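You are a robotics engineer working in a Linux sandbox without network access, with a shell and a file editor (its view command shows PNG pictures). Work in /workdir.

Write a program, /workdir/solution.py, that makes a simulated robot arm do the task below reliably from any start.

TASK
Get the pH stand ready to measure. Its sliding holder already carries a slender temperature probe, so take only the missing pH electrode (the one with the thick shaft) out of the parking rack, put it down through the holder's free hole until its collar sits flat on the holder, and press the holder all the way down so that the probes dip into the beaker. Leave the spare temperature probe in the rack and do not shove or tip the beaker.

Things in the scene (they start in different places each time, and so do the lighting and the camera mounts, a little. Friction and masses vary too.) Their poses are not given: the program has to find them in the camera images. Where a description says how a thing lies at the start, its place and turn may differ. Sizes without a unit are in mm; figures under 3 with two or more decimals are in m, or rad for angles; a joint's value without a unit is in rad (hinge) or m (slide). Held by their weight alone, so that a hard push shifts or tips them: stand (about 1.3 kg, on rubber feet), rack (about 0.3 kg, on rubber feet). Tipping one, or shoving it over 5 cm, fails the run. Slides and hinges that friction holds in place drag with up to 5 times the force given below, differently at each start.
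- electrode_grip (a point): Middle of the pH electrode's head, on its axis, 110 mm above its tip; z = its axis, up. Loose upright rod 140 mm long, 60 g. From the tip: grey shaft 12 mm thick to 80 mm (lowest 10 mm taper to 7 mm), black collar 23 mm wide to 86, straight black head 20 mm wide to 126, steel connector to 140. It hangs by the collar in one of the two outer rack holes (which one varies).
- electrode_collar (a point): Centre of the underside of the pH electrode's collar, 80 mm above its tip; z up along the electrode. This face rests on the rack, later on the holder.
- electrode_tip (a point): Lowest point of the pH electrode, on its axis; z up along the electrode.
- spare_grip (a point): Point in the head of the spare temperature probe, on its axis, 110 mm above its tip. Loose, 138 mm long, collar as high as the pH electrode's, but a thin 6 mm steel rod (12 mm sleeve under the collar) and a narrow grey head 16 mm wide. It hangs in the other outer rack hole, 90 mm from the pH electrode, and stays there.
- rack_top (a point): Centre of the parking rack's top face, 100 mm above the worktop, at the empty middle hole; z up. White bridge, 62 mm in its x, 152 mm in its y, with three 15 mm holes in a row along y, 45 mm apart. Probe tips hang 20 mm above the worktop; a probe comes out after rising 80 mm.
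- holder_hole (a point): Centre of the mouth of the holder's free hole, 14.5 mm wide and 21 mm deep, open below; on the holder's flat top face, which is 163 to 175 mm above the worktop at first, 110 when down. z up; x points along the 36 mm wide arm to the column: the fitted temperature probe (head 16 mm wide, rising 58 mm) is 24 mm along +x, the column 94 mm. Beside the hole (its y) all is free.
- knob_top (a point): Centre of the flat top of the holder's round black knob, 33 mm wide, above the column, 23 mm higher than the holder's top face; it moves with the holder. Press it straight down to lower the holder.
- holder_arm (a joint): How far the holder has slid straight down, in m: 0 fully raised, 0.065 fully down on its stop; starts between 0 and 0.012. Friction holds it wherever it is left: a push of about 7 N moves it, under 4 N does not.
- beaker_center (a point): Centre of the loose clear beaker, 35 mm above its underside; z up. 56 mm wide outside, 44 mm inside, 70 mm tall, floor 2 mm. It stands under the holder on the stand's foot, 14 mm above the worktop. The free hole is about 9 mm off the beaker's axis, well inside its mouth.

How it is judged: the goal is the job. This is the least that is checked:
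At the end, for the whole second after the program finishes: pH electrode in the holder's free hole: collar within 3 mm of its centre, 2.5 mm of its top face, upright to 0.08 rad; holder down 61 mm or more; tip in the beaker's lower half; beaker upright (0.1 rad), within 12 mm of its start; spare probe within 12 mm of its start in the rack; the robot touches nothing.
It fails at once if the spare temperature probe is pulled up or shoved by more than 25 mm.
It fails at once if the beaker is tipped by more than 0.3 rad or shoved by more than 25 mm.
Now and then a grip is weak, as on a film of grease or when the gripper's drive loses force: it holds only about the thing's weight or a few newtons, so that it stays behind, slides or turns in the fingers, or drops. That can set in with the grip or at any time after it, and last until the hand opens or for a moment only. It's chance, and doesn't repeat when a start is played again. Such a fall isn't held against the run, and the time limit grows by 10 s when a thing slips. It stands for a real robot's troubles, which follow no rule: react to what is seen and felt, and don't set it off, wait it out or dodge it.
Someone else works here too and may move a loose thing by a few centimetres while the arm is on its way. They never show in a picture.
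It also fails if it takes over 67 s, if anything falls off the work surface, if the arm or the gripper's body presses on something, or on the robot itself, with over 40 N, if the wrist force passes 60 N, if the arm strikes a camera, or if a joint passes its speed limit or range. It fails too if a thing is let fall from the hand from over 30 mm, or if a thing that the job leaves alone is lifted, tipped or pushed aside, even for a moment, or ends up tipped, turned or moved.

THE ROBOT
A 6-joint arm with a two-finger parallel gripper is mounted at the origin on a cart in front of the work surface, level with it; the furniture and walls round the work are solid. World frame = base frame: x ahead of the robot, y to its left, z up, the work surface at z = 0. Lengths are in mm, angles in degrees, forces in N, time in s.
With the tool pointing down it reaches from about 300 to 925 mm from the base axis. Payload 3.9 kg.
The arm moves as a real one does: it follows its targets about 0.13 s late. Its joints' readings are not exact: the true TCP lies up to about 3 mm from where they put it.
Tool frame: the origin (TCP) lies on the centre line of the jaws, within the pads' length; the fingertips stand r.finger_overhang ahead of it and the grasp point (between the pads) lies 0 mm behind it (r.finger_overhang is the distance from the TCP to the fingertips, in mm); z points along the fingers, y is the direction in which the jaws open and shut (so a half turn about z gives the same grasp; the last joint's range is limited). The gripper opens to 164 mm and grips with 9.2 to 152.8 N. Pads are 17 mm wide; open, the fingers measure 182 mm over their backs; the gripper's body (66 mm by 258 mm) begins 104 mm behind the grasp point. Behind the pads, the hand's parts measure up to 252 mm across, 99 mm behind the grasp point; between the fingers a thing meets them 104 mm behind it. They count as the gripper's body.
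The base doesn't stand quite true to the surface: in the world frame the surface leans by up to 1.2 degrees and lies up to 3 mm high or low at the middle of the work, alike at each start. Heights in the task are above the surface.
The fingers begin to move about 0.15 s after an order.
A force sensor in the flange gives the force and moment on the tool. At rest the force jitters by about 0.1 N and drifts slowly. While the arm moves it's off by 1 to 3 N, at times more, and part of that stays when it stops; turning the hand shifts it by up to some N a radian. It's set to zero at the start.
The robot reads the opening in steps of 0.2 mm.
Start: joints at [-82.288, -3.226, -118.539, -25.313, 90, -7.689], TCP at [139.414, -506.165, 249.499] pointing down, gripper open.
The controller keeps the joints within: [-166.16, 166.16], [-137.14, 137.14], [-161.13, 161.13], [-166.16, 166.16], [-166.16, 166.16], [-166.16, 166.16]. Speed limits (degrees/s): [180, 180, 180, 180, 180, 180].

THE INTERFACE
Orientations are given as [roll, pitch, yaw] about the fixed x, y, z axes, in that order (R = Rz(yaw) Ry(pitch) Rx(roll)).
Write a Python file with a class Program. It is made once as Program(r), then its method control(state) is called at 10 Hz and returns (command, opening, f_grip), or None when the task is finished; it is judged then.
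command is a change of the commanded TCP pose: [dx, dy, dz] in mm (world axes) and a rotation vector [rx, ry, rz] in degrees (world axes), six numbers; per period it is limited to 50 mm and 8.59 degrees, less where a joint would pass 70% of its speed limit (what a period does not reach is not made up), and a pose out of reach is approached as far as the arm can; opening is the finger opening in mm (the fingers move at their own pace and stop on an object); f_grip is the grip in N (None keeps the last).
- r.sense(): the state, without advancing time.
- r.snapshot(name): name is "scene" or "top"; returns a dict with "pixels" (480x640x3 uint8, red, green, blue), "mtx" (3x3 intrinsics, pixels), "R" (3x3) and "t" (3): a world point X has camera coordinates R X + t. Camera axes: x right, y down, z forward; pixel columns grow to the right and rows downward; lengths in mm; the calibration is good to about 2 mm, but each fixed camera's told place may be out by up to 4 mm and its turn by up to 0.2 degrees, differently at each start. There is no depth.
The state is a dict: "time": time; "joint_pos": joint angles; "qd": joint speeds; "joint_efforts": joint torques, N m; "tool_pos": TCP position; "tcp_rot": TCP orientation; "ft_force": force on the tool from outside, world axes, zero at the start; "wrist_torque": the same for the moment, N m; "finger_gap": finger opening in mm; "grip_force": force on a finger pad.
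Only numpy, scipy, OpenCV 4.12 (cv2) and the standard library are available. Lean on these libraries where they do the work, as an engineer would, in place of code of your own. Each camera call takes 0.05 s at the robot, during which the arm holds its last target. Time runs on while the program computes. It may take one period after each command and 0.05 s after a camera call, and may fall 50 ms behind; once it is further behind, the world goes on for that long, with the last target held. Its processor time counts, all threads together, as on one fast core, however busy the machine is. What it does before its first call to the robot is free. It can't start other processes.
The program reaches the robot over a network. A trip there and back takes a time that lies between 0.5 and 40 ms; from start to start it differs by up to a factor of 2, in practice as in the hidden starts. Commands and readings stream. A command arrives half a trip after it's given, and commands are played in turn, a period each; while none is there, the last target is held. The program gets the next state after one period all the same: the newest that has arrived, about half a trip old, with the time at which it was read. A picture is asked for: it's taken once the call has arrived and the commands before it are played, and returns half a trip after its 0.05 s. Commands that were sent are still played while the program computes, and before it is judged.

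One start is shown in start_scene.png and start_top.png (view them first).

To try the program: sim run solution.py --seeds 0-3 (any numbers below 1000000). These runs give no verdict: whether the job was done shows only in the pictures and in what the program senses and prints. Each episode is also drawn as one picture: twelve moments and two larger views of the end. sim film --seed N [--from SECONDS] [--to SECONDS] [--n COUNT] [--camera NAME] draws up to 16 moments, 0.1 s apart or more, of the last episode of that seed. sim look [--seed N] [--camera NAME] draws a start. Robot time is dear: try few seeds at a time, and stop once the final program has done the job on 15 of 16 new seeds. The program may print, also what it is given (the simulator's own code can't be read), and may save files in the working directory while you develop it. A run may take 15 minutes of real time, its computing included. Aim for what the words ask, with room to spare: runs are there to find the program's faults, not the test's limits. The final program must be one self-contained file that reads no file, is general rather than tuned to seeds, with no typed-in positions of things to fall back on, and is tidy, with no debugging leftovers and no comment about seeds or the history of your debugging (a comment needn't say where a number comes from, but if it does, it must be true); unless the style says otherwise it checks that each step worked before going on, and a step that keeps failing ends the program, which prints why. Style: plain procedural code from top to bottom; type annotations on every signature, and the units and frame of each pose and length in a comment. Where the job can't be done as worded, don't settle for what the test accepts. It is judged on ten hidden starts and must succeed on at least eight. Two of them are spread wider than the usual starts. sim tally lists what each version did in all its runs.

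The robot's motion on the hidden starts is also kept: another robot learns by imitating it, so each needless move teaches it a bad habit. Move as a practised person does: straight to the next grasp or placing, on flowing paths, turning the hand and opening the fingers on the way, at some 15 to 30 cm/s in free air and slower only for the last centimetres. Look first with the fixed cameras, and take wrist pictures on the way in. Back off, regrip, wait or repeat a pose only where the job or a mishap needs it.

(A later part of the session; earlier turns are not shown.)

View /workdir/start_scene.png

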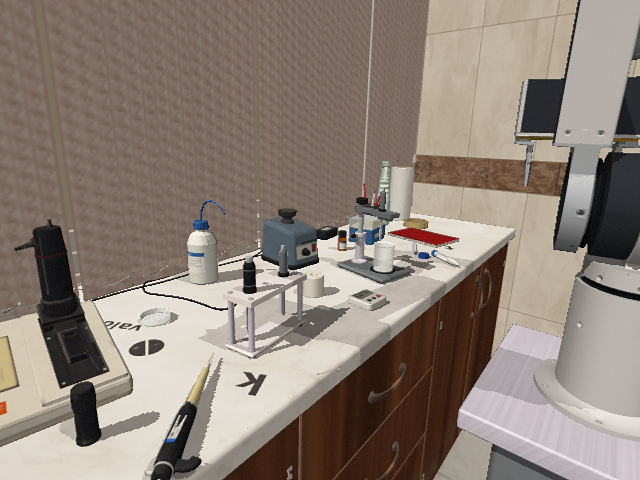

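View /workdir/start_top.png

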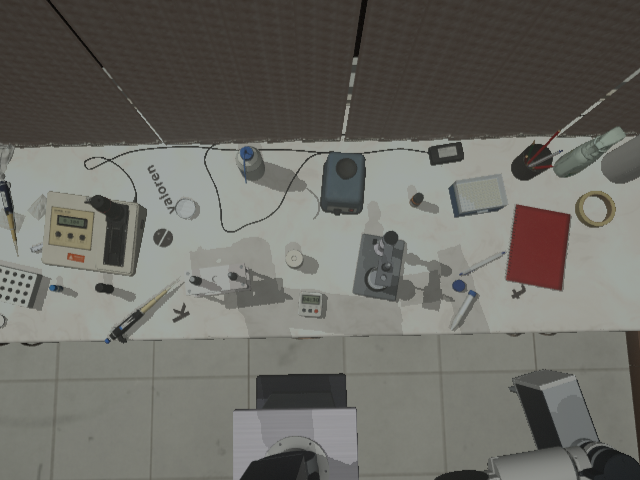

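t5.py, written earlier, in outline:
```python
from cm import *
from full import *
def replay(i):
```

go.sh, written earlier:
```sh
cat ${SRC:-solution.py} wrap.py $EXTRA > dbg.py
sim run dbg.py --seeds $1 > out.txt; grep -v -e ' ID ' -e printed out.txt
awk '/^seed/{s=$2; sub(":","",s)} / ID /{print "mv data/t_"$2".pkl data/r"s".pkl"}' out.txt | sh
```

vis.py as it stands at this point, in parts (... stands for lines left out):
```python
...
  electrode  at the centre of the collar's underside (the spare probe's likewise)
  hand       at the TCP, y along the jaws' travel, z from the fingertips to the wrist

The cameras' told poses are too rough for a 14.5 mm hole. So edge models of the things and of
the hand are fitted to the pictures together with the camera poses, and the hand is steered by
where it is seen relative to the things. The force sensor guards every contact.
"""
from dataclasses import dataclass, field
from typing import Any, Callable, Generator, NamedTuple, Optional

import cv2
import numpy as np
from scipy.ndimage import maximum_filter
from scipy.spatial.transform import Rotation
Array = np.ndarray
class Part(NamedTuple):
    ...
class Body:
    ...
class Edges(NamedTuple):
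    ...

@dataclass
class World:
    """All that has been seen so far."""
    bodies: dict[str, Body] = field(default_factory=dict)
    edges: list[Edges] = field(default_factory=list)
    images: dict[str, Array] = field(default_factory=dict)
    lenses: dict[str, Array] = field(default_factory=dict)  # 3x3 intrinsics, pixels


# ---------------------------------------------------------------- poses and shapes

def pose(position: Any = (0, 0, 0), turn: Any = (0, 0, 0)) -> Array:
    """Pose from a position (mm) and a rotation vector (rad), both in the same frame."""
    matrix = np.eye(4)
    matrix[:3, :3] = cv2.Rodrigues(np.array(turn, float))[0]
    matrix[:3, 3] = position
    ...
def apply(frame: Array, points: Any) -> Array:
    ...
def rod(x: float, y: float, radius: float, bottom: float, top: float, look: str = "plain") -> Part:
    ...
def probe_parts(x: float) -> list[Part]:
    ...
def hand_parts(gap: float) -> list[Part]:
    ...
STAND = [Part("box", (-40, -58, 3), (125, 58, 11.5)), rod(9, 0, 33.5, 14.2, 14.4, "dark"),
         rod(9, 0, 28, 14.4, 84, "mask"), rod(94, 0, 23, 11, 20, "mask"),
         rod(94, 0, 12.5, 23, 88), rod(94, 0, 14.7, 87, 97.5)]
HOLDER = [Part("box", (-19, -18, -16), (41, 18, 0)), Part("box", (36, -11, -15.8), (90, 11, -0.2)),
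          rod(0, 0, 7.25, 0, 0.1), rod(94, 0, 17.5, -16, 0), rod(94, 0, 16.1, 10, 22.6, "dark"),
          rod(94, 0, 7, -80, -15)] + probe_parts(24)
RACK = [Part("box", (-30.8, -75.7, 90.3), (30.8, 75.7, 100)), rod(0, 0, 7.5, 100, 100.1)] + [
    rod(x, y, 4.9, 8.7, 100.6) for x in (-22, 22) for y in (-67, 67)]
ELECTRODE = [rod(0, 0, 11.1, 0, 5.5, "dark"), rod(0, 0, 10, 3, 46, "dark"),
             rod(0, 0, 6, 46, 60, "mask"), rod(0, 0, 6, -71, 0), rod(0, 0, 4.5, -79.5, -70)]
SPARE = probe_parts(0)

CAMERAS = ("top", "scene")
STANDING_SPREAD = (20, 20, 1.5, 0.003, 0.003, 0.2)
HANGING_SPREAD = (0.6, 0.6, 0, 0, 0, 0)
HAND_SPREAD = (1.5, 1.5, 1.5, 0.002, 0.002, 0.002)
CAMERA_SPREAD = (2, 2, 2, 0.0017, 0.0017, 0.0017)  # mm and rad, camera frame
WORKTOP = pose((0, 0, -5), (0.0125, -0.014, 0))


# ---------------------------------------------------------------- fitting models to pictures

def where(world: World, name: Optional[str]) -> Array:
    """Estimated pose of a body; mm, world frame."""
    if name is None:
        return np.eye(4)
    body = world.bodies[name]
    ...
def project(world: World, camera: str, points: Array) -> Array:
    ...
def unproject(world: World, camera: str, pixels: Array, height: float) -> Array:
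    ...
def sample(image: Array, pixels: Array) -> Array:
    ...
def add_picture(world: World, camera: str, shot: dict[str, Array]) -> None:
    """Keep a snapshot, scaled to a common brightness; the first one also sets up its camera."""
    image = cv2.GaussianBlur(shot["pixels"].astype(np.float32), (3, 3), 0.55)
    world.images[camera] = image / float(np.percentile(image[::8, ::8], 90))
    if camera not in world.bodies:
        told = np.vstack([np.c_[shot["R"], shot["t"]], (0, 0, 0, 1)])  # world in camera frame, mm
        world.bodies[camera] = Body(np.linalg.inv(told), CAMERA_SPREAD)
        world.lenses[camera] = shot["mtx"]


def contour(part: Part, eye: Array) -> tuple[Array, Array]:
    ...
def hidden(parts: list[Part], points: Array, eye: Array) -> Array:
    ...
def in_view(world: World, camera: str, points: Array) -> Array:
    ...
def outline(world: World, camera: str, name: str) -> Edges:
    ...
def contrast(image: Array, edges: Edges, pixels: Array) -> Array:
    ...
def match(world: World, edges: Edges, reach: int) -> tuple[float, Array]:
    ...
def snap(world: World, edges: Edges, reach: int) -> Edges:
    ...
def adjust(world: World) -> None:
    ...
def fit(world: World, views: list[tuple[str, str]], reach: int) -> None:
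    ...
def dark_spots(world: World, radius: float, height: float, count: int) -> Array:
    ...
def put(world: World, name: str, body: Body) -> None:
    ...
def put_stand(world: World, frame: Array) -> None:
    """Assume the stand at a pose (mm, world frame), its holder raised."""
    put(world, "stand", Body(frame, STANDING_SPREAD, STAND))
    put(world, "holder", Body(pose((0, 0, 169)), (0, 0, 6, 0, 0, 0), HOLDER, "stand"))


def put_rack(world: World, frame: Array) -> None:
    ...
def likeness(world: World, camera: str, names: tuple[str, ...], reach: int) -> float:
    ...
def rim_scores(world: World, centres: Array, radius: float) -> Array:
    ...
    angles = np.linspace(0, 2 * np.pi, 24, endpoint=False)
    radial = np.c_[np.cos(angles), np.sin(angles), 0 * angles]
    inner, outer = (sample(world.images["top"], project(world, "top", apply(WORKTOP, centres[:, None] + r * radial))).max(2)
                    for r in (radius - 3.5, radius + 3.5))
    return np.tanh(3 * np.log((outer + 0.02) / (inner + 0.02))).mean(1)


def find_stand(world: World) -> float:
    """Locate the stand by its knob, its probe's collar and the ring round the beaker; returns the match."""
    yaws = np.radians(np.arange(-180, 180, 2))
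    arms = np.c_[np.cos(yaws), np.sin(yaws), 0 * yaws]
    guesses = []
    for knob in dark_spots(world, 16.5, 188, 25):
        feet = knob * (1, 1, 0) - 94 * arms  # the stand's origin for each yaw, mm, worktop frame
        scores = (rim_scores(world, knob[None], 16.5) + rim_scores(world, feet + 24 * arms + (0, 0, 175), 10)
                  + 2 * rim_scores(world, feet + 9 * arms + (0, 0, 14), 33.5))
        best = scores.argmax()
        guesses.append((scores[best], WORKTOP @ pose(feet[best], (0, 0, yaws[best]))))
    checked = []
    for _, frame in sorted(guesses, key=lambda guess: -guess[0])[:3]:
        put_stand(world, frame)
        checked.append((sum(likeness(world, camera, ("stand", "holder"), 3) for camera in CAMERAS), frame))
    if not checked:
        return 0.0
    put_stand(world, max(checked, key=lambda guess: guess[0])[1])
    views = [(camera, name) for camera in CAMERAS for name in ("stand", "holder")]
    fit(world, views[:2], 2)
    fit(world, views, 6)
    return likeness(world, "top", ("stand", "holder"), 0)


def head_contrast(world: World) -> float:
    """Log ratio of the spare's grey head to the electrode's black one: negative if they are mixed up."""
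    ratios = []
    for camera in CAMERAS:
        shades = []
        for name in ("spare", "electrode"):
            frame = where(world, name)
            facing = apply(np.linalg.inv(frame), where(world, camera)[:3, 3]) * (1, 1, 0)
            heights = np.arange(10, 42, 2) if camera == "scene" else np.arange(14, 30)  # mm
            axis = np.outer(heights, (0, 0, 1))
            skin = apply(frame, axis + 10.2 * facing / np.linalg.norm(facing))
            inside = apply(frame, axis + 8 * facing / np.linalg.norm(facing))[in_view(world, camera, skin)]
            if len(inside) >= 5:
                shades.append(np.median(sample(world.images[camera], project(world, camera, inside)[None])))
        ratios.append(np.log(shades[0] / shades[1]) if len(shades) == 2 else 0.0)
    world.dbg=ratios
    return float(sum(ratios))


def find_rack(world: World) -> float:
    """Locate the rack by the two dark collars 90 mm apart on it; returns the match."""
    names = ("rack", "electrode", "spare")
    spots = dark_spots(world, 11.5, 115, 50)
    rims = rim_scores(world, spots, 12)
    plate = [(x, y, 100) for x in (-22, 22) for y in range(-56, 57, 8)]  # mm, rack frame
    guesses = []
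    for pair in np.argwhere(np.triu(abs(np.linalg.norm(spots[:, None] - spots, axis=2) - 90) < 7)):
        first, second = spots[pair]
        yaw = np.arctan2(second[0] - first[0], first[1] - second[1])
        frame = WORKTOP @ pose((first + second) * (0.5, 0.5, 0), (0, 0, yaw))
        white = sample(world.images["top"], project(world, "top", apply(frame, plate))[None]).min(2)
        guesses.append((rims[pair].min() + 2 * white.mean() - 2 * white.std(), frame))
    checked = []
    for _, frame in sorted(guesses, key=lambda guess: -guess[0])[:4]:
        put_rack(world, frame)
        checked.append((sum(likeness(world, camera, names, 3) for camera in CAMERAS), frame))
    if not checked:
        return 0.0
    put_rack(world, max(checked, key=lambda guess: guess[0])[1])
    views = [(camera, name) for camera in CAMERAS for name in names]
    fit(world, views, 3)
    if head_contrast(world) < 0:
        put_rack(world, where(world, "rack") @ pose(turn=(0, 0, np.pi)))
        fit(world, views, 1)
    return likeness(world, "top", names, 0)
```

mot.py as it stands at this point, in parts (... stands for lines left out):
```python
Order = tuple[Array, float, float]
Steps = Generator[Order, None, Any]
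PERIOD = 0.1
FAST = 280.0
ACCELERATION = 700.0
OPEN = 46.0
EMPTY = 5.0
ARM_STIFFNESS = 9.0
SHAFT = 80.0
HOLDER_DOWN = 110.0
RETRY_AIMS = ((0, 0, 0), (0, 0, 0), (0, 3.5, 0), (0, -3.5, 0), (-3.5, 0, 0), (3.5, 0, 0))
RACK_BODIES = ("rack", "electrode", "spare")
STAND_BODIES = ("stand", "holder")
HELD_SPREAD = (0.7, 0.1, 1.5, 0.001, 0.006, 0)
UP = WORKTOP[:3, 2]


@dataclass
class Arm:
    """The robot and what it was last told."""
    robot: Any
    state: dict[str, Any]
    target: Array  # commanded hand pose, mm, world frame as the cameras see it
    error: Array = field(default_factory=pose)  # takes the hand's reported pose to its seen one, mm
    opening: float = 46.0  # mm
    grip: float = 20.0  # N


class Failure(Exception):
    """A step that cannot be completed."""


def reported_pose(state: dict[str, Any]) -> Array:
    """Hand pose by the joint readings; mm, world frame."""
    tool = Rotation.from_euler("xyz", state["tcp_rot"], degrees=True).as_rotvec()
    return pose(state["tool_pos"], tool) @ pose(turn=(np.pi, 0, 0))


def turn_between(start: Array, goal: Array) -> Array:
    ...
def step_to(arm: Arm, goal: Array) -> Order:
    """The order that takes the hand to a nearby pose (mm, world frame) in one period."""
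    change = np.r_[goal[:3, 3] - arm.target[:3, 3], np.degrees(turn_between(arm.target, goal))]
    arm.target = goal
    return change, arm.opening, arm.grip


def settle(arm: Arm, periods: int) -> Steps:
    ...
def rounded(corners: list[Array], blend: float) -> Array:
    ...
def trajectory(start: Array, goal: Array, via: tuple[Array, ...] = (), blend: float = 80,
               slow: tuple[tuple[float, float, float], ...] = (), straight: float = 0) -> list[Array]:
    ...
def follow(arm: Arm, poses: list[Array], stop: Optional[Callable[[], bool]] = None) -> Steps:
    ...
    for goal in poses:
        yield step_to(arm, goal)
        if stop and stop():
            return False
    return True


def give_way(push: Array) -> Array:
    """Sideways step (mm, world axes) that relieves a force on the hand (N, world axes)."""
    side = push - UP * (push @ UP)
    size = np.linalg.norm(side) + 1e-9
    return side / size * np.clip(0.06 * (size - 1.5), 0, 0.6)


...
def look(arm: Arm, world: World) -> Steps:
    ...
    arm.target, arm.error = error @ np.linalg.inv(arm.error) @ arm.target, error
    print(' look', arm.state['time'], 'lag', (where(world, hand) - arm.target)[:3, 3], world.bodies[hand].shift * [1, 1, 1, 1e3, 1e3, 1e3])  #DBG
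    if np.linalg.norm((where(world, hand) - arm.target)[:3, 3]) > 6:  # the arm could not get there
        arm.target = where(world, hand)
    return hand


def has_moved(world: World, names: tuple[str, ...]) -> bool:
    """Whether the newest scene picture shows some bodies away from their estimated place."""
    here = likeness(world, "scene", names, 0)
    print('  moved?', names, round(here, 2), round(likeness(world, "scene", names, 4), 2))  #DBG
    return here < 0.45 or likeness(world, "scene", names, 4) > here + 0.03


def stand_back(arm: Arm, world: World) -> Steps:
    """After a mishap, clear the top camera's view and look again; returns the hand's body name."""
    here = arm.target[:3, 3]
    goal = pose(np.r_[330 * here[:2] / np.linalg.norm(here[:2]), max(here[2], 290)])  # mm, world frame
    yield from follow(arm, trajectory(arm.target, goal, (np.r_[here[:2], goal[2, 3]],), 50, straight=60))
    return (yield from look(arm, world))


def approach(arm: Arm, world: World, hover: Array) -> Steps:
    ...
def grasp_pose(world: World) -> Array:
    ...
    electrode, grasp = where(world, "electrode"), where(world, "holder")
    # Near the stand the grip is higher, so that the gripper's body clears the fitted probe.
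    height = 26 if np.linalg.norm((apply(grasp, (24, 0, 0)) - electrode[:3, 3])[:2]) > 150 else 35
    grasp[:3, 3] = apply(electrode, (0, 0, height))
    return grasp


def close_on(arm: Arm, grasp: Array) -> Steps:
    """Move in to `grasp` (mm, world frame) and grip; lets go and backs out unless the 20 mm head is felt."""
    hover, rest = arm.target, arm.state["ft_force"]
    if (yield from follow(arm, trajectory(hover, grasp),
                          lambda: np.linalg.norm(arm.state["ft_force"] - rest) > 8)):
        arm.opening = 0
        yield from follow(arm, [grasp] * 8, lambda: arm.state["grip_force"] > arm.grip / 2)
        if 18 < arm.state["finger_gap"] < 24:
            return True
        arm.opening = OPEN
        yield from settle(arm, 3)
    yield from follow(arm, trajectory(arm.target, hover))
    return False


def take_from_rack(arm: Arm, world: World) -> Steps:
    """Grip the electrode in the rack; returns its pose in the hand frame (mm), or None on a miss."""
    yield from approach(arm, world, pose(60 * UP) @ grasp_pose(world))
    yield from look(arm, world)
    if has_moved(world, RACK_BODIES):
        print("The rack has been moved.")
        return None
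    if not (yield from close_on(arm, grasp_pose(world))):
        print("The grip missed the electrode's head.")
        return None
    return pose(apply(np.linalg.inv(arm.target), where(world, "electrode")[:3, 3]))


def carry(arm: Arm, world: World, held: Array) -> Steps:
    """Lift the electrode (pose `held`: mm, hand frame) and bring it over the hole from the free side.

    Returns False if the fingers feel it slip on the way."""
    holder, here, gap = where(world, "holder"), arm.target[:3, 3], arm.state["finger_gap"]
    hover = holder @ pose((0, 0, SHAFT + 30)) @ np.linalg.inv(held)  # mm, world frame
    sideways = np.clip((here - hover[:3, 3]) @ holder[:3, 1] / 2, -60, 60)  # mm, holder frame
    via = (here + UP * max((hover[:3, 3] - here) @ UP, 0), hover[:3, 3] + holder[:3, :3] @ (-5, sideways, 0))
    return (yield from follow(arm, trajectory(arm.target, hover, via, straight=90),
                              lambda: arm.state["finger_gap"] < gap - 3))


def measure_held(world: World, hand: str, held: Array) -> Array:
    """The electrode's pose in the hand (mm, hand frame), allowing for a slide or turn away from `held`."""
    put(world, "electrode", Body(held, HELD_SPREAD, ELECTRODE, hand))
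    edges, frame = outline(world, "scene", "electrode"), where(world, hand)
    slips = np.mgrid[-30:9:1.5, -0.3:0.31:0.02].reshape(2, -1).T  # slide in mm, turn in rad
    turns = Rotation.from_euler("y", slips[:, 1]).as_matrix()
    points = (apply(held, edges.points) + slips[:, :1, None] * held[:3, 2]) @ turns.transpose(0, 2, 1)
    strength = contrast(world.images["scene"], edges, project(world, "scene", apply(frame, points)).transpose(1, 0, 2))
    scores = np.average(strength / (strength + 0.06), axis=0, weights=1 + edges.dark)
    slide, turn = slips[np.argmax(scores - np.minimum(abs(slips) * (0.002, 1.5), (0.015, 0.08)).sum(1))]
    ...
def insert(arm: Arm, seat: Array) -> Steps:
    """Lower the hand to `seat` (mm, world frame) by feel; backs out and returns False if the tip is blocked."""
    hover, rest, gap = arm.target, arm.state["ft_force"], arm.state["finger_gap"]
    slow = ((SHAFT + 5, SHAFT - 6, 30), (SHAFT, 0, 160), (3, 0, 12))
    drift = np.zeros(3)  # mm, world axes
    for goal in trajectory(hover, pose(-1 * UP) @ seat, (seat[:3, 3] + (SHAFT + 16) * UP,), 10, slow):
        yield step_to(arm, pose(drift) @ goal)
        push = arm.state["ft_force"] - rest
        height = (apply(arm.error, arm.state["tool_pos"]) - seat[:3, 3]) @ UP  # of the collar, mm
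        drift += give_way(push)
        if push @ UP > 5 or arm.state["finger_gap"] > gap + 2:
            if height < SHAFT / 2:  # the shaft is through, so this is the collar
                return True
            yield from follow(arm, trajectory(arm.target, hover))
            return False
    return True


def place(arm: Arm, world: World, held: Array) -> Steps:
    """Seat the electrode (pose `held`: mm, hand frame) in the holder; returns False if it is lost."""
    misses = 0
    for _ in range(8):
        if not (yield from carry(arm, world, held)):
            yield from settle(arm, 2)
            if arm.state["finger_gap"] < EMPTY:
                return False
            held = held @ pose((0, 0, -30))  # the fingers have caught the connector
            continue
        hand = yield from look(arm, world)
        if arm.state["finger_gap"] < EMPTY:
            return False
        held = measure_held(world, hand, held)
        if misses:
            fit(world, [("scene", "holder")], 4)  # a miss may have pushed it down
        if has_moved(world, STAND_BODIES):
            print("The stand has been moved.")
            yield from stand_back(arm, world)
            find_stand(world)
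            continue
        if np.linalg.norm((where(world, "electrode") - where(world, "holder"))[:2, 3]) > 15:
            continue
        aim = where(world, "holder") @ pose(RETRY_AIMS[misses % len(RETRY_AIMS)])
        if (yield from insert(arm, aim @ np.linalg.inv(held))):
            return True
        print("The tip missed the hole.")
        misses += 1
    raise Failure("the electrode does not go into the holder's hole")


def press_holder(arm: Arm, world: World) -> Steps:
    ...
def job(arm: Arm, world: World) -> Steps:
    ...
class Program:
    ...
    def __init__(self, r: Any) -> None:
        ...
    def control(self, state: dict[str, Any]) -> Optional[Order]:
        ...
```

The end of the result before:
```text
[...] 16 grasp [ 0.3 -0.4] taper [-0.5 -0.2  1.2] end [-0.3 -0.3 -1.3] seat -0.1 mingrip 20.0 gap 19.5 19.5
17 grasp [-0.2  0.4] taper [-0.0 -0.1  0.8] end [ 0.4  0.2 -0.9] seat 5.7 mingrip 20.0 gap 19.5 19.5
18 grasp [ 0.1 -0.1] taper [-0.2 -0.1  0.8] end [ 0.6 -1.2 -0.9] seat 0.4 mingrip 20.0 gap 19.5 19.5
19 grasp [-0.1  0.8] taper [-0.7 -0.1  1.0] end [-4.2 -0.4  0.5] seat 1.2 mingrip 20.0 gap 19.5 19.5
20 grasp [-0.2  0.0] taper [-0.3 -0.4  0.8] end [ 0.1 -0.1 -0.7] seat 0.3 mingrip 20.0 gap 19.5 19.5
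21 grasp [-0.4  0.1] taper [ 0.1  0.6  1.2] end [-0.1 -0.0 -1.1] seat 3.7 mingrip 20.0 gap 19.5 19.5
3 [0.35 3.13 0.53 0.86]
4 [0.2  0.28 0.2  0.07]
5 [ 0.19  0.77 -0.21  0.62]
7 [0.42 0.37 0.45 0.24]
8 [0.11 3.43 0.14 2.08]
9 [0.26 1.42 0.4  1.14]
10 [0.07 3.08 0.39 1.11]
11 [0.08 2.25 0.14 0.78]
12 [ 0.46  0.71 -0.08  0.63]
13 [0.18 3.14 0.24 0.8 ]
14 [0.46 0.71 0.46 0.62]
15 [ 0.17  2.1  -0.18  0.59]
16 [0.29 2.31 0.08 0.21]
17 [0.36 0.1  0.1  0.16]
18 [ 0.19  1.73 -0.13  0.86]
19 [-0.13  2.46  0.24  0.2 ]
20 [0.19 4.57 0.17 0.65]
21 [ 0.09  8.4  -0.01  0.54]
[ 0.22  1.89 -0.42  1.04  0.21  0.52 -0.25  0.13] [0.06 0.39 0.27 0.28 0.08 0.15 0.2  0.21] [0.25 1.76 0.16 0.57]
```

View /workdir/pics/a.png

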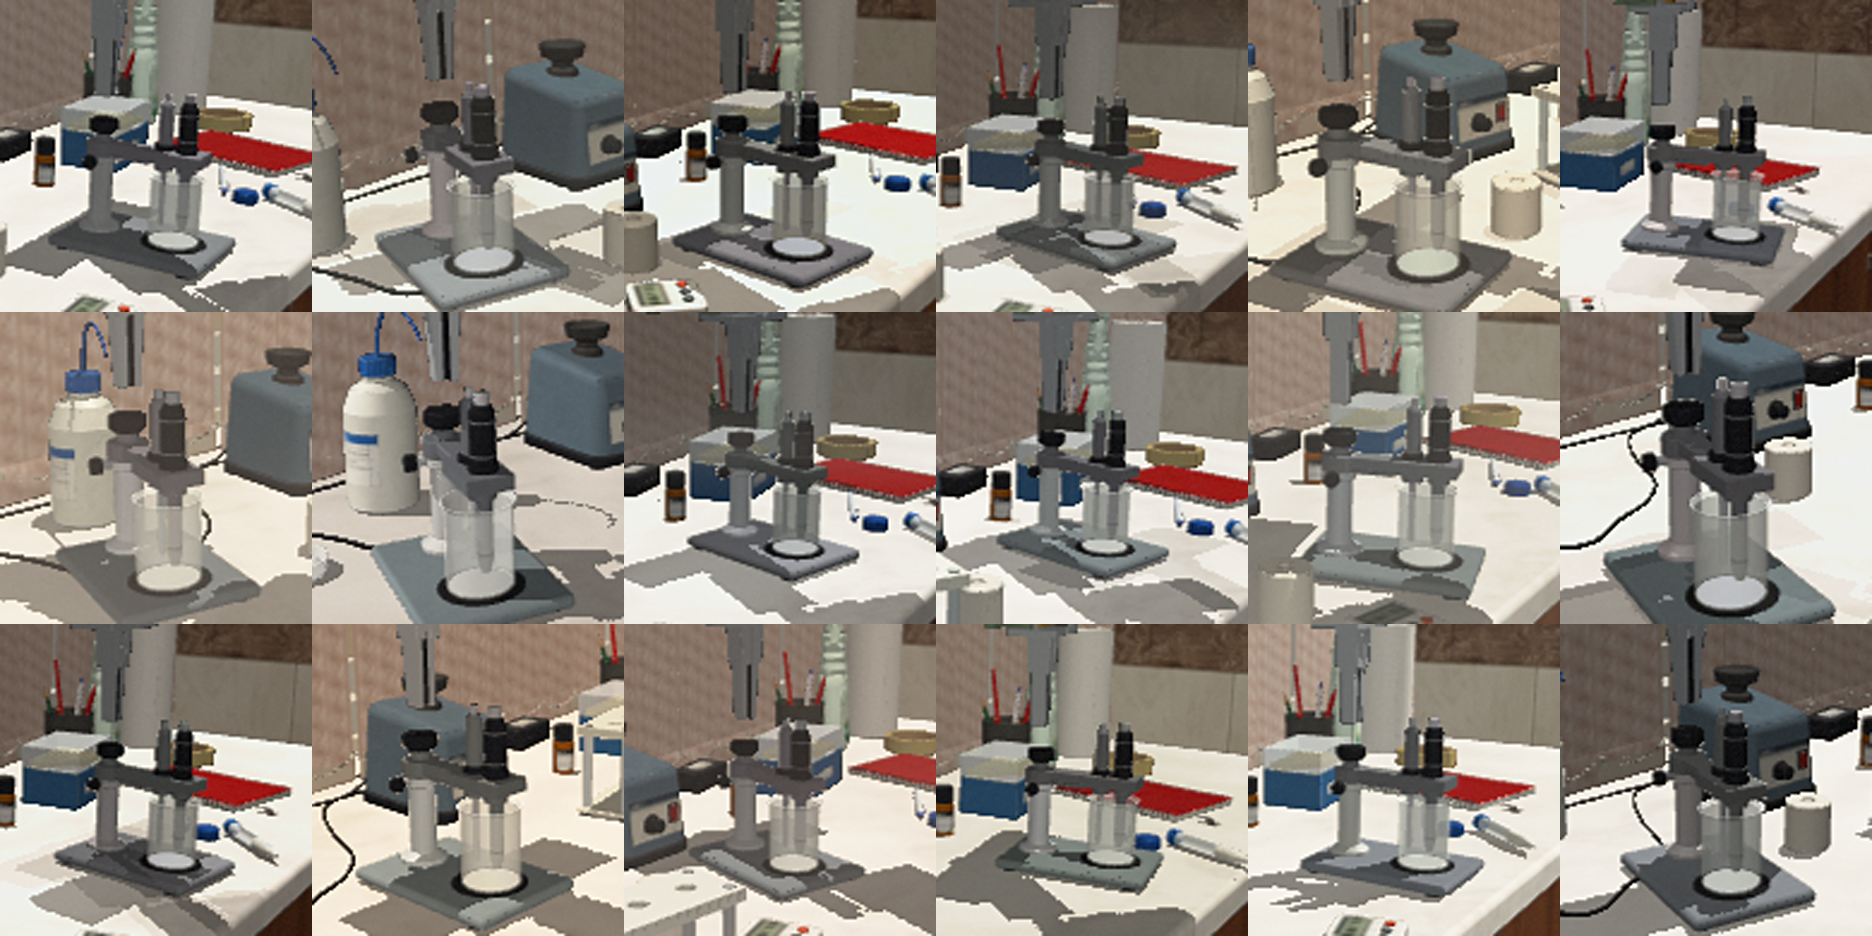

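```bash
cd /workdir; export OMP_NUM_THREADS=1; python3 - <<'E'
def rep(s,L):
    for a,b in L:
        assert a in s,a
        s=s.replace(a,b)
    return s
s=open('vis.py').read()
a=s.index('CAMERAS = (');b=s.index('# ---------------------------------------------------------------- fitting')
s=s[:a]+'''SHAFT = 80.0  # from the electrode's tip to its collar, mm
HOLDER_DOWN = 110.0  # height of the holder's top face on its stop, mm, stand frame
CAMERAS = ("top", "scene")
STAND_BODIES = ("stand", "holder")
RACK_BODIES = ("rack", "electrode", "spare")

# How the worktop leans under the robot's base (mm, world frame), and its upward normal.
WORKTOP = pose((0, 0, -5), (0.0125, -0.014, 0))
UP = WORKTOP[:3, 2]

# Standard deviations of poses: along x, y, z in mm and about them in rad, body frame.
CAMERA_SPREAD = (2, 2, 2, 0.0017, 0.0017, 0.0017)
HAND_SPREAD = (1.5, 1.5, 1.5, 0.002, 0.002, 0.002)
STANDING_SPREAD = (20, 20, 1.5, 0.003, 0.003, 0.2)
SLIDING_SPREAD = (0, 0, 6, 0, 0, 0)
HANGING_SPREAD = (0.6, 0.6, 0, 0, 0, 0)
HELD_SPREAD = (0.7, 0.1, 1.5, 0.001, 0.006, 0)
LYING_SPREAD = (1, 5, 5, 0.1, 0.03, 0)


'''+s[b:]
s=rep(s,[('    world.dbg=ratios\n',''),('(0, 0, 6, 0, 0, 0), HOLDER','SLIDING_SPREAD, HOLDER'),('from dataclasses','from copy import deepcopy\nfrom dataclasses'),
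('''  # 3x3 intrinsics, pixels
''','''  # 3x3 intrinsics, pixels
    first_images: dict[str, Array] = field(default_factory=dict)
    first_scores: dict[str, float] = field(default_factory=dict)  # match in the scene picture when found
'''),('''        world.lenses[camera] = shot["mtx"]
''','''        world.lenses[camera], world.first_images[camera] = shot["mtx"], world.images[camera]
'''),('''    return likeness(world, camera''','''    return likeness(world, camera''') if 0 else ('def find_stand(world: World) -> float:','''def adopt_best(world: World, guesses: list[tuple[float, Array]], names: tuple[str, ...],
               assume: Callable[[World, Array], None]) -> bool:
    """Of some scored poses (mm, world frame), assume the one that best matches both pictures."""
    checked = []
    for _, frame in sorted(guesses, key=lambda guess: -guess[0])[:4]:
        assume(world, frame)
        checked.append((sum(likeness(world, camera, names, 3) for camera in CAMERAS), frame))
    if checked:
        assume(world, max(checked, key=lambda guess: guess[0])[1])
    return bool(checked)


def convincing(world: World, names: tuple[str, ...]) -> bool:
    """Whether freshly fitted bodies match both pictures; notes the score for later comparison."""
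    world.first_scores[names[0]] = likeness(world, "scene", names, 0)
    return world.first_scores[names[0]] + likeness(world, "top", names, 0) > 0.95


def find_stand(world: World) -> bool:'''),
('round the beaker; returns the match.','round the beaker.'),('def find_rack(world: World) -> float:','def find_rack(world: World) -> bool:'),('on it; returns the match.','on it, and tell the probes apart.'),('    names = ("rack", "electrode", "spare")\n','')])
a=s.index('    checked = []',s.index('def find_stand'));b=s.index('def head_contrast')
s=s[:a]+'''    if not adopt_best(world, guesses, STAND_BODIES, put_stand):
        return False
    views = [(camera, name) for camera in CAMERAS for name in STAND_BODIES]
    fit(world, views[:2], 2)
    fit(world, views, 6)
    return convincing(world, STAND_BODIES)


'''+s[b:]
a=s.index('    checked = []',s.index('def find_rack'))
s=s[:a]+'''    if not adopt_best(world, guesses, RACK_BODIES, put_rack):
        return False
    views = [(camera, name) for camera in CAMERAS for name in RACK_BODIES]
    fit(world, views, 3)
    if head_contrast(world) < 0:
        put_rack(world, where(world, "rack") @ pose(turn=(0, 0, np.pi)))
        fit(world, views, 1)
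    return convincing(world, RACK_BODIES)


def put_lying(world: World, frame: Array) -> None:
    """Assume the electrode lying at a pose (mm, world frame)."""
    put(world, "electrode", Body(frame, LYING_SPREAD, ELECTRODE))


def lying_pose(collar: Array, heading: float) -> Array:
    """Pose (mm, world frame) of a level electrode, x down, with its head towards `heading` (rad)."""
    return pose(collar, (0, 0, heading)) @ pose(turn=(0, np.pi / 2, 0))


def find_lying(world: World) -> bool:
    """Locate a dropped electrode as a dark shape that the first top picture did not show."""
    scale = where(world, "top")[2, 3] / world.lenses["top"][0, 0]  # mm per pixel on the worktop
    now, before = (np.log(images["top"].max(2) + 0.1) for images in (world.images, world.first_images))
    down, right = np.mgrid[-34:35, -34:35] * scale
    guesses = []
    for angle in np.radians(np.arange(0, 360, 7.5)):
        along = right * np.cos(angle) + down * np.sin(angle)  # mm from the collar towards the head
        beside = abs(down * np.cos(angle) - right * np.sin(angle)) - np.where(along > 0, 10, 6)
        outside = np.maximum(beside, np.maximum(along - 50, -SHAFT - along))  # mm beyond the outline
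        inner, border = outside < 0, (outside > 1) & (outside < 7)
        kernel = border / border.sum() - inner / inner.sum()
        response = cv2.filter2D(now, -1, kernel) - np.maximum(cv2.filter2D(before, -1, kernel), 0)
        rows, columns = np.nonzero((response == cv2.dilate(response, np.ones((15, 15)))) & (response > 0.15))
        pixels = np.c_[columns, rows]
        collars = unproject(world, "top", pixels, 11.5)
        axes = unproject(world, "top", pixels + (np.cos(angle), np.sin(angle)), 11.5) - collars
        guesses += [(score, WORKTOP @ lying_pose(collar, np.arctan2(axis[1], axis[0])))
                    for score, collar, axis in zip(response[rows, columns], collars, axes) if collar[0] > 350]
    if not adopt_best(world, guesses, ("electrode",), put_lying):
        return False
    for reach in (3, 1):
        fit(world, [(camera, "electrode") for camera in CAMERAS], reach)
    return likeness(world, "top", ("electrode",), 0) > 0.6


def has_moved(world: World, names: tuple[str, ...]) -> bool:
    """Whether the newest scene picture shows the stand's or rack's bodies away from their place."""
    here = likeness(world, "scene", names, 0)
    return here < 0.75 * world.first_scores[names[0]] or likeness(world, "scene", names, 5) > here + 0.03


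def hangs_at(world: World, parent: str, mouth: tuple[float, float, float]) -> bool:
    """Whether the scene picture shows the electrode in the hole at `mouth` (mm, the parent's frame)."""
    put(world, "electrode", Body(pose(mouth), HANGING_SPREAD, ELECTRODE, parent))
    edges = outline(world, "scene", "electrode")
    head = Edges("scene", "electrode", *(column[edges.dark] for column in edges[2:]))
    return match(world, head, 1)[0] > 0.38
'''
open('vis.py','w').write(s)

s=open('mot.py').read()
a=s.index('Order = ');b=s.index('@dataclass')
s=s[:a]+'''Order = tuple[Array, float, float]  # pose change (mm, degrees; world axes), opening (mm), grip (N)
Steps = Generator[Order, None, Any]  # a step of the job: yields one order per period

PERIOD = 0.1  # s
FAST = 280.0  # mm/s
TURN_RATE = 1.35  # rad/s
ACCELERATION = 700.0  # mm/s^2
ARM_STIFFNESS = 8.0  # vertical, N/mm
GRIP = 20.0  # N
OPEN = 46.0  # finger gap on the way to a grasp, mm
EMPTY = 5.0  # a smaller finger gap holds nothing, mm
# Where the tip is aimed on successive tries; mm, holder frame.
AIMS = ((0, 0, 0), (0, 0, 0), (0, 4, 0), (0, -4, 0), (-4, 0, 0), (4, 0, 0))


'''+s[b:]
s=rep(s,[('''    opening: float = 46.0  # mm
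    grip: float = 20.0  # N
''','    opening: float = OPEN  # mm\n'),('1.3 / (np','TURN_RATE / (np'),
('''    change = np.r_[goal[:3, 3] - arm.target[:3, 3], np.degrees(turn_between(arm.target, goal))]
    arm.target = goal
    return change, arm.opening, arm.grip''','''    start, end = np.linalg.solve(arm.error, [arm.target, goal])  # as the joint readings have them
    arm.target = goal
    return np.r_[(end - start)[:3, 3], np.degrees(turn_between(start, end))], arm.opening, GRIP''')])
a=s.index('def has_moved');b=s.index('def stand_back');s=s[:a]+s[b:]
a=s.index('def close_on');b=s.index('def carry')
s=s[:a]+'''def close_on(arm: Arm, grasp: Array) -> Steps:
    """Move in to `grasp` (mm, world frame) and grip; returns the width felt (mm).

    Lets go and backs out unless that is the electrode's head."""
    hover, width = arm.target, 0.0
    if (yield from follow(arm, trajectory(hover, grasp), bump_check(arm, 8))):
        arm.opening = 0
        yield from follow(arm, [grasp] * 8, lambda: arm.state["grip_force"] > GRIP / 2)
        width = arm.state["finger_gap"]
        if is_head(width):
            return width
        yield from let_go(arm)
    yield from follow(arm, trajectory(arm.target, hover))
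    return width


def is_head(width: float) -> bool:
    """Whether a finger gap (mm) fits the electrode's 20 mm head."""
    return 18 < width < 24


def let_go(arm: Arm) -> Steps:
    """Open the fingers; they are clear of the head by the time the next move takes effect."""
    arm.opening = 38
    yield from settle(arm, 2)


def take_from_rack(arm: Arm, world: World) -> Steps:
    """Grip the electrode in the rack; returns its pose (mm, hand frame), or None on a miss."""
    arm.opening = OPEN
    yield from approach(arm, world, pose(60 * UP) @ grasp_pose(world))
    yield from look(arm, world)
    if has_moved(world, RACK_BODIES):
        print("The rack has been moved.")
        return None
    width = yield from close_on(arm, grasp_pose(world))
    if is_head(width):
        return pose(apply(np.linalg.inv(arm.target), where(world, "electrode")[:3, 3]))
    print(f"The fingers closed to {width:.1f} mm, which is not the electrode's head.")
    if 14 < width <= 18:  # the spare probe: the electrode is in the other outer hole
        put_rack(world, where(world, "rack") @ pose(turn=(0, 0, np.pi)))
    return None


'''+s[b:]
s=rep(s,[('def give_way','''def bump_check(arm: Arm, limit: float) -> Callable[[], bool]:
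    """A test of whether the force on the hand has changed by over `limit` N from now."""
    rest = arm.state["ft_force"]  # N, world axes
    return lambda: bool(np.linalg.norm(arm.state["ft_force"] - rest) > limit)


def give_way'''),
('''        if push @ UP > 5 or arm.state["finger_gap"] > gap + 2:
            if height < SHAFT / 2:  # the shaft is through, so this is the collar
                return True
''','''        slipped = abs(arm.state["finger_gap"] - gap) > 2
        if slipped or push @ UP > 5:
            if height < SHAFT / 4 and not slipped:  # the shaft is through, so this is the collar
                return True
'''),('backs out and returns False if the tip is blocked.','backs out and returns False on a block or slip.')])
a=s.index('def place(');b=s.index('class Program')
s=s[:a]+'''def put_in_holder(arm: Arm, world: World, held: Array) -> Steps:
    """Seat the electrode (pose `held`: mm, hand frame) and let go; returns False if it is lost."""
    misses = 0
    for _ in range(8):
        if not (yield from carry(arm, world, held)):
            yield from settle(arm, 2)
            if arm.state["finger_gap"] < EMPTY:
                return False
            held = held @ pose((0, 0, -30))  # the fingers have caught the connector
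            continue
        hand = yield from look(arm, world)
        if arm.state["finger_gap"] < EMPTY:
            return False
        held = measure_held(world, hand, held)
        if misses:
            fit(world, [("scene", "holder")], 4)  # a miss may have pushed it down
        if has_moved(world, STAND_BODIES):
            print("The stand has been moved.")
            yield from stand_back(arm, world)
            require(find_stand(world), "the stand is no longer in sight")
            continue
        seat = where(world, "holder") @ pose(AIMS[misses % len(AIMS)]) @ np.linalg.inv(held)  # mm, world frame
        require(np.linalg.norm((seat - arm.target)[:2, 3]) < 20, "the arm cannot get above the hole")
        if (yield from insert(arm, seat)):
            yield from let_go(arm)
            return True
        if arm.state["finger_gap"] < EMPTY:
            return False
        print("The tip missed the hole.")
        misses += 1
    raise Failure("the electrode does not go into the holder's hole")


def press_holder(arm: Arm, world: World) -> Steps:
    """Hop over the probes, push the knob down with shut fingers and lift off; True if the stop was felt."""
    over_knob = 23 + arm.robot.finger_overhang  # TCP above the holder's top face while pressing, mm
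    here = arm.target[:3, 3]  # mm, world frame, as are the next three
    touch = where(world, "holder") @ pose((94, 0, over_knob))
    clear = apply(touch, (0, 0, 61))
    bottom = apply(where(world, "stand"), (94, 0, HOLDER_DOWN + over_knob))
    via = (here + UP * max((clear - here) @ UP, 0), clear)
    for goal in trajectory(arm.target, pose(-20 * UP) @ touch, via, 28, ((24, 0, 50),), straight=50):
        near = np.linalg.norm((goal - touch)[:2, 3]) < 80
        if near:
            arm.opening = 0
        yield step_to(arm, goal)
        if near and (goal - touch)[:3, 3] @ UP < 0:
            break
    rest, drag = arm.state["ft_force"], []  # N, world axes; upward force in each period, N
    for _ in range(60):
        push = arm.state["ft_force"] - rest
        drag.append(push @ UP)
        height = (apply(arm.error, arm.state["tool_pos"]) - bottom) @ UP  # above the stop, mm
        stopped = np.linalg.norm(push) > 48 or (height < 4 and drag[-1] > np.median(drag[-12:]) + 5)
        if stopped or height < -5:
            break
        to_go = (arm.target[:3, 3] - bottom) @ UP + drag[-1] / ARM_STIFFNESS  # mm
        speed = np.clip(5 * (to_go - 2), 7, 80)  # mm/s
        yield step_to(arm, pose(give_way(push) - speed * PERIOD * UP) @ arm.target)
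    yield from follow(arm, trajectory(arm.target, pose(35 * UP) @ arm.target))
    if stopped:
        put(world, "holder", Body(pose((0, 0, HOLDER_DOWN + height)), SLIDING_SPREAD, HOLDER, "stand"))
    return stopped and height < 4


# ---------------------------------------------------------------- after a mishap

def hanging_place(world: World) -> Optional[str]:
    """Where the scene picture shows the electrode hanging: "holder", "rack" or None."""
    if hangs_at(world, "holder", (0, 0, 0)) and not has_moved(world, STAND_BODIES):
        return "holder"
    for y in (45, 0):  # mm, rack frame
        if hangs_at(world, "rack", (0, y, 100)) and not has_moved(world, RACK_BODIES):
            return "rack"
    return None


def review(arm: Arm, world: World) -> Steps:
    """Find out where the electrode is now: "holder", "rack" or "worktop"."""
    yield from look(arm, world)
    place = hanging_place(world)
    if place:
        return place
    yield from stand_back(arm, world)
    if has_moved(world, STAND_BODIES):
        require(find_stand(world), "the stand is no longer in sight")
    place = hanging_place(world)
    if place:
        return place
    trial = deepcopy(world)
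    if find_rack(trial) and likeness(trial, "top", ("electrode",), 0) > 0.65:
        world.bodies, world.edges, world.first_scores = trial.bodies, trial.edges, trial.first_scores
        return "rack"
    require(find_lying(world), "the electrode is nowhere to be seen")
    return "worktop"


def lying_grasp(electrode: Array, lean: float) -> Array:
    """Hand pose on a lying electrode's head, leaning by `lean` rad to the connector; mm, world frame."""
    head = apply(electrode, (0, 0, 28))
    heading = np.arctan2(electrode[1, 2], electrode[0, 2])
    flip = np.pi * (electrode[:2, 2] @ head[:2] < 0)  # keeps the last joint near the middle of its range
    return pose(head + 5 * UP, (0, 0, heading)) @ pose(turn=(0, lean, 0)) @ pose(turn=(0, 0, flip))


def has_room(world: World, hand: Array) -> bool:
    """Whether the hand can come down to a pose (mm, world frame) clear of the stand and the rack."""
    grid = np.mgrid[0:1:4j, 0:1:12j, 0:1:8j].reshape(3, -1).T
    points = apply(hand, np.vstack([part.low + grid * np.subtract(part.high, part.low)
                                    for part in hand_parts(OPEN)]))
    for name in ("stand", "holder", "rack", "spare"):
        local = apply(np.linalg.inv(where(world, name)), points)
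        for part in world.bodies[name].parts:
            if ((local[:, :2] + 6 > part.low[:2]).all(1) & (local - (6, 6, 0) < part.high).all(1)).any():
                return False
    return True


def return_to_rack(arm: Arm, world: World) -> Steps:
    """Stand a dropped electrode up in the rack, or first turn it so that this becomes possible.

    The hand grips leaning 45 degrees one way and sets down leaning 45 degrees the other.
    It has room to lean only across the arm, so the electrode must lie that way."""
    lying = where(world, "electrode")
    collar = lying[:3, 3]  # mm, world frame
    turns = [pose(collar, angle * UP) @ pose(-collar)
             for angle in np.radians(sorted(range(-120, 121, 10), key=abs))]
    outward = [(turn @ lying)[:2, 2] @ collar[:2] / np.linalg.norm(collar[:2]) for turn in turns]
    usable = [i for i, turn in enumerate(turns) if abs(outward[i] - 0.1) < (0.2 if i else 0.4)
              and has_room(world, lying_grasp(turn @ lying, np.pi / 4))]
    grasp = lying_grasp(lying, np.pi / 4 if 0 in usable else 0)
    require(bool(usable) and has_room(world, grasp), "the hand cannot get at the dropped electrode")
    arm.opening = OPEN
    above = np.r_[grasp[:2, 3], arm.target[2, 3]]  # mm, world frame
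    yield from follow(arm, trajectory(arm.target, pose(above - grasp[:3, 3]) @ grasp))
    if not is_head((yield from close_on(arm, grasp))):
        return
    if 0 not in usable:
        turned = turns[usable[0]] @ grasp
        via = (grasp[:3, 3] + 20 * UP, turned[:3, 3] + 20 * UP)
        yield from follow(arm, trajectory(grasp, turned, via, 10, straight=10), bump_check(arm, 15))
        yield from let_go(arm)
        yield from follow(arm, trajectory(arm.target, pose(80 * UP) @ arm.target))
        return
    side = np.sign(grasp[:3, 0] @ lying[:3, 2])  # whether the connector is on the hand's +x or -x side
    held = pose(apply(np.linalg.inv(grasp), collar) * (1, 0, 1),  # mm, hand frame
                (0, side * np.arccos(grasp[:3, 2] @ lying[:3, 2]), 0))
    mouth = apply(where(world, "rack"), (0, 45, 100))  # mm, world frame
    away = np.sign(mouth[1] - where(world, "stand")[1, 3])  # the hand leans away from the stand
    yaw = np.arctan2(mouth[1], mouth[0]) - side * away * np.pi / 2
    hole = pose(mouth - WORKTOP[:3, 3]) @ WORKTOP @ pose(turn=(0, 0, yaw))  # mm, world frame
    hover = hole @ pose((0, 0, SHAFT + 30)) @ np.linalg.inv(held)
    upright = pose(above + 60 * UP, (0, 0, np.arctan2(collar[1], collar[0])))
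    yield from follow(arm, trajectory(grasp, upright, straight=200))
    yield from follow(arm, trajectory(upright, hover, (hover[:3, 3] + 110 * UP,), 50))
    hand = yield from look(arm, world)
    for _ in range(3):
        if arm.state["finger_gap"] < EMPTY:
            return
        held = measure_held(world, hand, held)
        if (yield from insert(arm, hole @ np.linalg.inv(held))):
            yield from let_go(arm)
            yield from follow(arm, trajectory(arm.target, pose(80 * UP) @ arm.target))
            return
        hand = yield from look(arm, world)
    raise Failure("the dropped electrode does not go back into the rack")


# ---------------------------------------------------------------- the job

def job(arm: Arm, world: World) -> Steps:
    """Find the things, move the electrode to the holder, press the holder down and check the result."""
    for camera in CAMERAS:
        add_picture(world, camera, arm.robot.snapshot(camera))
    require(find_stand(world), "the stand is not in sight")
    require(find_rack(world), "the rack with its two probes is not in sight")
    place = "rack"
    for _ in range(7):
        if place == "worktop":
            yield from return_to_rack(arm, world)
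        if place == "rack":
            held = yield from take_from_rack(arm, world)  # mm, hand frame
            if held is not None and (yield from put_in_holder(arm, world, held)):
                place = "holder"
        if place == "holder" and (yield from press_holder(arm, world)):
            add_picture(world, "scene", arm.robot.snapshot("scene"))
            if hangs_at(world, "holder", (0, 0, 0)):
                print("Done: the electrode is seated and the holder is on its stop.")
                return
        place = yield from review(arm, world)
        print(f"Carrying on from where the electrode is now: the {place}.")
    raise Failure(f"too many mishaps; the electrode was last seen at the {place}")


'''+s[b:]
s=rep(s,[('def reported_pose','''def require(condition: bool, reason: str) -> None:
    """End the job with `reason` unless `condition` holds."""
    if not condition:
        raise Failure(reason)


def reported_pose''')])
open('mot.py','w').write(s)
E
cat vis.py mot.py > full.py
cat > t6.py <<'E'
from t5 import *
def hs(w,parent,m):
    put(w,"electrode",Body(pose(m),HANGING_SPREAD,ELECTRODE,parent));e=outline(w,'scene','electrode')
    h=Edges("scene","electrode",*(c[e.dark] for c in e[2:]))
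    sh=lambda P:np.median(sample(w.images['scene'],project(w,'scene',P)[None]).max(2))
    return match(w,h,1)[0],sh(apply(where(w,'electrode'),[(0,0,z) for z in range(8,44,2)]))/sh(apply(where(w,'holder'),[(94+x,0,16) for x in range(-8,9,2)]))
rng=np.random.default_rng(0)
for i in [3,4,5,7,8,9,10,*range(11,22)]:
    w,S=replay(i);o=[]
    r=likeness(w,'scene',STAND_BODIES,0)/w.first_scores['stand']
    o+=[hs(w,'rack',(0,45,100)),hs(w,'rack',(0,0,100))]
    add_picture(w,'scene',S[3][1]);o+=[hs(w,'holder',(0,0,0)),hs(w,'rack',(0,45,100))]
    r2=likeness(w,'scene',RACK_BODIES,0)/w.first_scores['rack']
    miss=0
    for n,N in(('rack',RACK_BODIES),('stand',STAND_BODIES)):
        s0=w.bodies[n].shift.copy()
        for a in np.arange(0,6.28,.2):
            d=rng.uniform(12,45);w.bodies[n].shift=s0+[d*np.cos(a),d*np.sin(a),0,0,0,0];miss+=not has_moved(w,N)
        w.bodies[n].shift=s0
    add_picture(w,'scene',S[-1][1]);put(w,"holder",Body(pose((0,0,111)),SLIDING_SPREAD,HOLDER,"stand"));o+=[hs(w,'holder',(0,0,0))]
    print(i,*np.array(o).T,'ratio %.2f %.2f'%(r,r2),'undetected',miss)
E
python3 t6.py
```

```text
3 [0.2  0.18 0.03 0.72 0.73] [7.38 3.04 5.84 0.93 1.07] ratio 0.94 0.91 undetected 0
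4 [0.23 0.19 0.18 0.7  0.66] [4.14 5.13 2.88 1.23 1.02] ratio 0.87 0.92 undetected 0
5 [0.16 0.18 0.14 0.77 0.71] [6.54 6.52 7.66 0.97 1.1 ] ratio 0.95 0.94 undetected 0
7 [0.15 0.18 0.11 0.51 0.6 ] [2.05 3.52 3.3  1.24 1.07] ratio 0.93 0.90 undetected 0
8 [0.36 0.2  0.26 0.74 0.57] [3.25 3.52 1.46 1.12 1.02] ratio 0.90 0.90 undetected 0
9 [0.16 0.28 0.05 0.59 0.81] [3.99 3.69 7.74 1.1  1.13] ratio 1.00 0.91 undetected 0
10 [0.17 0.24 0.18 0.78 0.64] [2.74 2.65 2.62 1.04 1.02] ratio 0.91 0.95 undetected 0
11 [0.14 0.4  0.25 0.86 0.72] [8.08 5.72 2.91 1.04 0.84] ratio 0.99 1.00 undetected 0
12 [0.18 0.35 0.09 0.8  0.63] [3.62 1.98 4.   0.46 0.97] ratio 0.96 0.97 undetected 0
13 [0.17 0.15 0.05 0.8  0.73] [11.4   3.25  6.69  1.    1.2 ] ratio 0.95 0.96 undetected 0
14 [0.24 0.19 0.06 0.8  0.77] [2.58 2.73 2.66 1.03 1.05] ratio 0.97 0.91 undetected 0
15 [0.25 0.36 0.16 0.8  0.66] [6.31 5.76 3.14 0.84 0.94] ratio 0.90 0.93 undetected 0
16 [0.28 0.34 0.07 0.82 0.7 ] [12.76  3.29  6.95  1.01  0.99] ratio 0.98 0.95 undetected 0
17 [0.13 0.14 0.24 0.82 0.6 ] [8.45 8.54 5.76 0.96 1.08] ratio 1.00 0.99 undetected 0
18 [0.16 0.15 0.24 0.76 0.6 ] [4.49 4.2  3.41 1.26 1.15] ratio 0.85 0.88 undetected 0
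19 [0.23 0.12 0.05 0.77 0.78] [12.04 12.05  7.18  1.04  1.21] ratio 0.96 0.91 undetected 0
20 [0.21 0.25 0.06 0.78 0.76] [5.14 3.63 5.82 0.99 1.03] ratio 1.01 0.99 undetected 0
21 [0.26 0.18 0.24 0.8  0.61] [6.55 8.26 1.92 0.84 0.8 ] ratio 0.98 0.97 undetected 0
```

```bash
cd /workdir; export OMP_NUM_THREADS=1; sed -i 's/\[0\] > 0.38/[0] > 0.45/; s/here < 0.75 \*/here < 0.72 */' vis.py
cat > inj.py <<'E'

B2=Program
class Program(B2):
    k=0;done=False
    def control(s,st):
        o=B2.control(s,st)
        if o is None: return o
        w=s.steps.gi_frame.f_locals['world']
        if MODE=='moved' and not s.done and st['time']>1:
            s.done=True
            put_rack(w,pose((20,-25,0))@where(w,'rack'))
        if MODE=='moved' and s.k==0 and st['grip_force']>10:
            s.k=1;put_stand(w,pose((-15,25,0))@where(w,'stand'))
        if MODE in('stay','drop'):
            if s.k or st['grip_force']>10: s.k+=1
            t0=1 if MODE=='stay' else 12
            if t0<=s.k<t0+(5 if MODE=='stay' else 3): o=(o[0],24,o[2])
        return o
if MODE=='aim': AIMS=((1,6,0),)+AIMS[1:]
E
cat > gi.sh <<'E'
echo "MODE='$1'" > mode.py; SRC="vis.py mot.py" EXTRA="mode.py inj.py" sh go.sh $2
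E
sh gi.sh stay 30; sh gi.sh moved 31; sh gi.sh aim 32; sh gi.sh drop 33-35
```

```text
seed 30: ran (17.2 s, 0.68 s of it while the program computed)
  peaks (forces smoothed over 0.04 s; joint_speed as a share of its limit): {'wrist_N': 26.44, 'joint_speed': 0.28}
     look 3.2083 lag [ 0.06 -0.44  1.12] [-0.57  0.7   0.46 -1.41  1.6   2.96]
     look 5.7583 lag [-0.13 -0.29 -0.38] [-0.37  0.18  0.54 -1.86  1.53  2.64]
    Carrying on from where the electrode is now: the rack.
     look 7.0167 lag [ 0.31 -0.41  1.05] [-0.41  0.58  0.54 -0.92  1.24  2.66]
     look 10.4667 lag [-0.33 -0.77  0.13] [ 0.64 -0.83  0.51 -1.28  2.1   2.68]
      held -1.5 0.0 0.56 [-0.44 -0.01  0.68  0.03 -2.31 -0.  ]
    Done: the electrode is seated and the holder is on its stop.
seed 30 drawn, picture: /workdir/pics/film_50_30.png
1 run
seed 31: ran (22.54 s, 1.5 s of it while the program computed)
  peaks (forces smoothed over 0.04 s; joint_speed as a share of its limit): {'wrist_N': 23.31, 'joint_speed': 0.3}
     look 3.9417 lag [-0.06 -0.41  1.16] [ 0.23 -0.18  1.78 -2.27  1.48  3.96]
    The rack has been moved.
     look 4.3833 lag [ 0.08 -0.45  0.64] [ 0.14 -0.18  1.4  -1.97  1.29  3.37]
     look 6.2167 lag [ 0.55 -0.17  0.86] [ 0.39  0.01  0.84 -1.3   1.87  4.32]
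    Carrying on from where the electrode is now: the rack.
     look 8.175 lag [ 0.34 -0.76  1.07] [-0.04 -0.33  0.86 -1.24  1.33  2.38]
     look 11.9333 lag [0.02 0.21 0.47] [-0.76  0.83 -0.6   0.09  1.36  1.67]
      held -1.5 0.0 0.58 [-0.23 -0.   -0.05  0.04 -2.6  -0.  ]
    The stand has been moved.
     look 13.6167 lag [ 0.5  -0.56  0.69] [-0.01  0.35 -0.18  0.32  1.55  2.73]
     look 15.5833 lag [-0.16 -0.1   0.51] [-0.84  0.63 -0.47  0.02  1.47  1.43]
      held 0.0 0.0 0.56 [-0.03 -0.    0.9   0.03 -2.64 -0.  ]
    Done: the electrode is seated and the holder is on its stop.
seed 31 drawn, picture: /workdir/pics/film_51_31.png
1 run
seed 32: ran (16.92 s, 0.68 s of it while the program computed)
  peaks (forces smoothed over 0.04 s; joint_speed as a share of its limit): {'wrist_N': 20.93, 'joint_speed': 0.26}
     look 4.275 lag [ 0.   -0.47  1.2 ] [-1.01  1.05  1.23 -2.91  0.73  1.06]
     look 8.3083 lag [-0.07  0.13  0.37] [-0.66  1.42  0.72 -1.93  1.89  2.36]
      held -1.5 0.0 0.56 [-0.12 -0.    0.78  0.05 -1.75 -0.  ]
    The tip missed the hole.
     look 10.2667 lag [-0.13 -0.5   0.79] [-0.46  1.03  0.36 -1.45  1.72  1.87]
      held 0.0 0.0 0.55 [-0.06 -0.    0.21  0.05 -2.42 -0.  ]
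    Done: the electrode is seated and the holder is on its stop.
seed 32 drawn, picture: /workdir/pics/film_52_32.png
1 run
seed 33: ran (12.52 s, 2.3 s of it while the program computed)
  peaks (forces smoothed over 0.04 s; joint_speed as a share of its limit): {'wrist_N': 3.65, 'joint_speed': 0.26}
     look 4.3333 lag [-0.02 -0.43  1.2 ] [-0.88 -0.98  1.14 -1.8   0.35  0.88]
     look 7.7833 lag [0.25 0.15 0.64] [-0.63 -0.22  0.53 -1.6   1.62  2.36]
     look 9.3167 lag [ 0.31 -0.28  0.49] [-0.15  0.19  0.6  -0.78  1.17  3.17]
    Carrying on from where the electrode is now: the worktop.
    Giving up: the hand cannot get at the dropped electrode
seed 34: ran (20.11 s, 0.92 s of it while the program computed)
  peaks (forces smoothed over 0.04 s; joint_speed as a share of its limit): {'wrist_N': 23.54, 'joint_speed': 0.31}
     look 3.15 lag [ 0.05 -0.38  1.09] [-0.23 -0.31  0.66 -0.65  1.59  3.02]
     look 5.4 lag [-0.19 -0.02 -0.27] [-0.22 -0.24  0.48 -0.46  2.14  2.67]
    Carrying on from where the electrode is now: the rack.
     look 6.475 lag [ 0.28 -0.94  1.24] [-0.08 -0.25  0.37 -0.13  1.41  2.22]
     look 8.725 lag [-0.18  0.   -0.26] [-0.22 -0.19  0.32 -0.9   1.91  2.06]
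    Carrying on from where the electrode is now: the rack.
     look 9.8 lag [ 0.24 -0.99  1.22] [-0.03 -0.18  0.24 -0.08  1.27  2.03]
     look 13.275 lag [-0.14 -0.8   0.29] [ 0.37 -0.94  0.18 -1.53  1.87  3.92]
      held 0.0 0.0 0.49 [-0.5  -0.01  0.01  0.05 -2.39 -0.  ]
    Done: the electrode is seated and the holder is on its stop.
seed 35: ran (16.23 s, 2.22 s of it while the program computed)
  peaks (forces smoothed over 0.04 s; joint_speed as a share of its limit): {'wrist_N': 25.89, 'joint_speed': 0.31}
     look 3.9167 lag [-0.09 -0.35  1.17] [-1.29 -0.25  0.89 -1.3   2.58  4.79]
     look 7.375 lag [-0.04  0.19  0.46] [-0.6  -0.43  0.84 -0.13  1.61  2.12]
    Carrying on from where the electrode is now: the holder.
     look 11.0417 lag [-0.04 -0.13  0.11] [-0.8   0.71  0.98  0.07  1.38 -0.06]
     look 13.1833 lag [ 0.6  -0.59  1.08] [ 0.18 -0.14  0.53 -0.61  1.15  2.78]
    Carrying on from where the electrode is now: the worktop.
    Giving up: the hand cannot get at the dropped electrode
seed 33 drawn, picture: /workdir/pics/film_55_33.png
seed 34 drawn, picture: /workdir/pics/film_55_34.png
seed 35 drawn, picture: /workdir/pics/film_55_35.png
3 run
```

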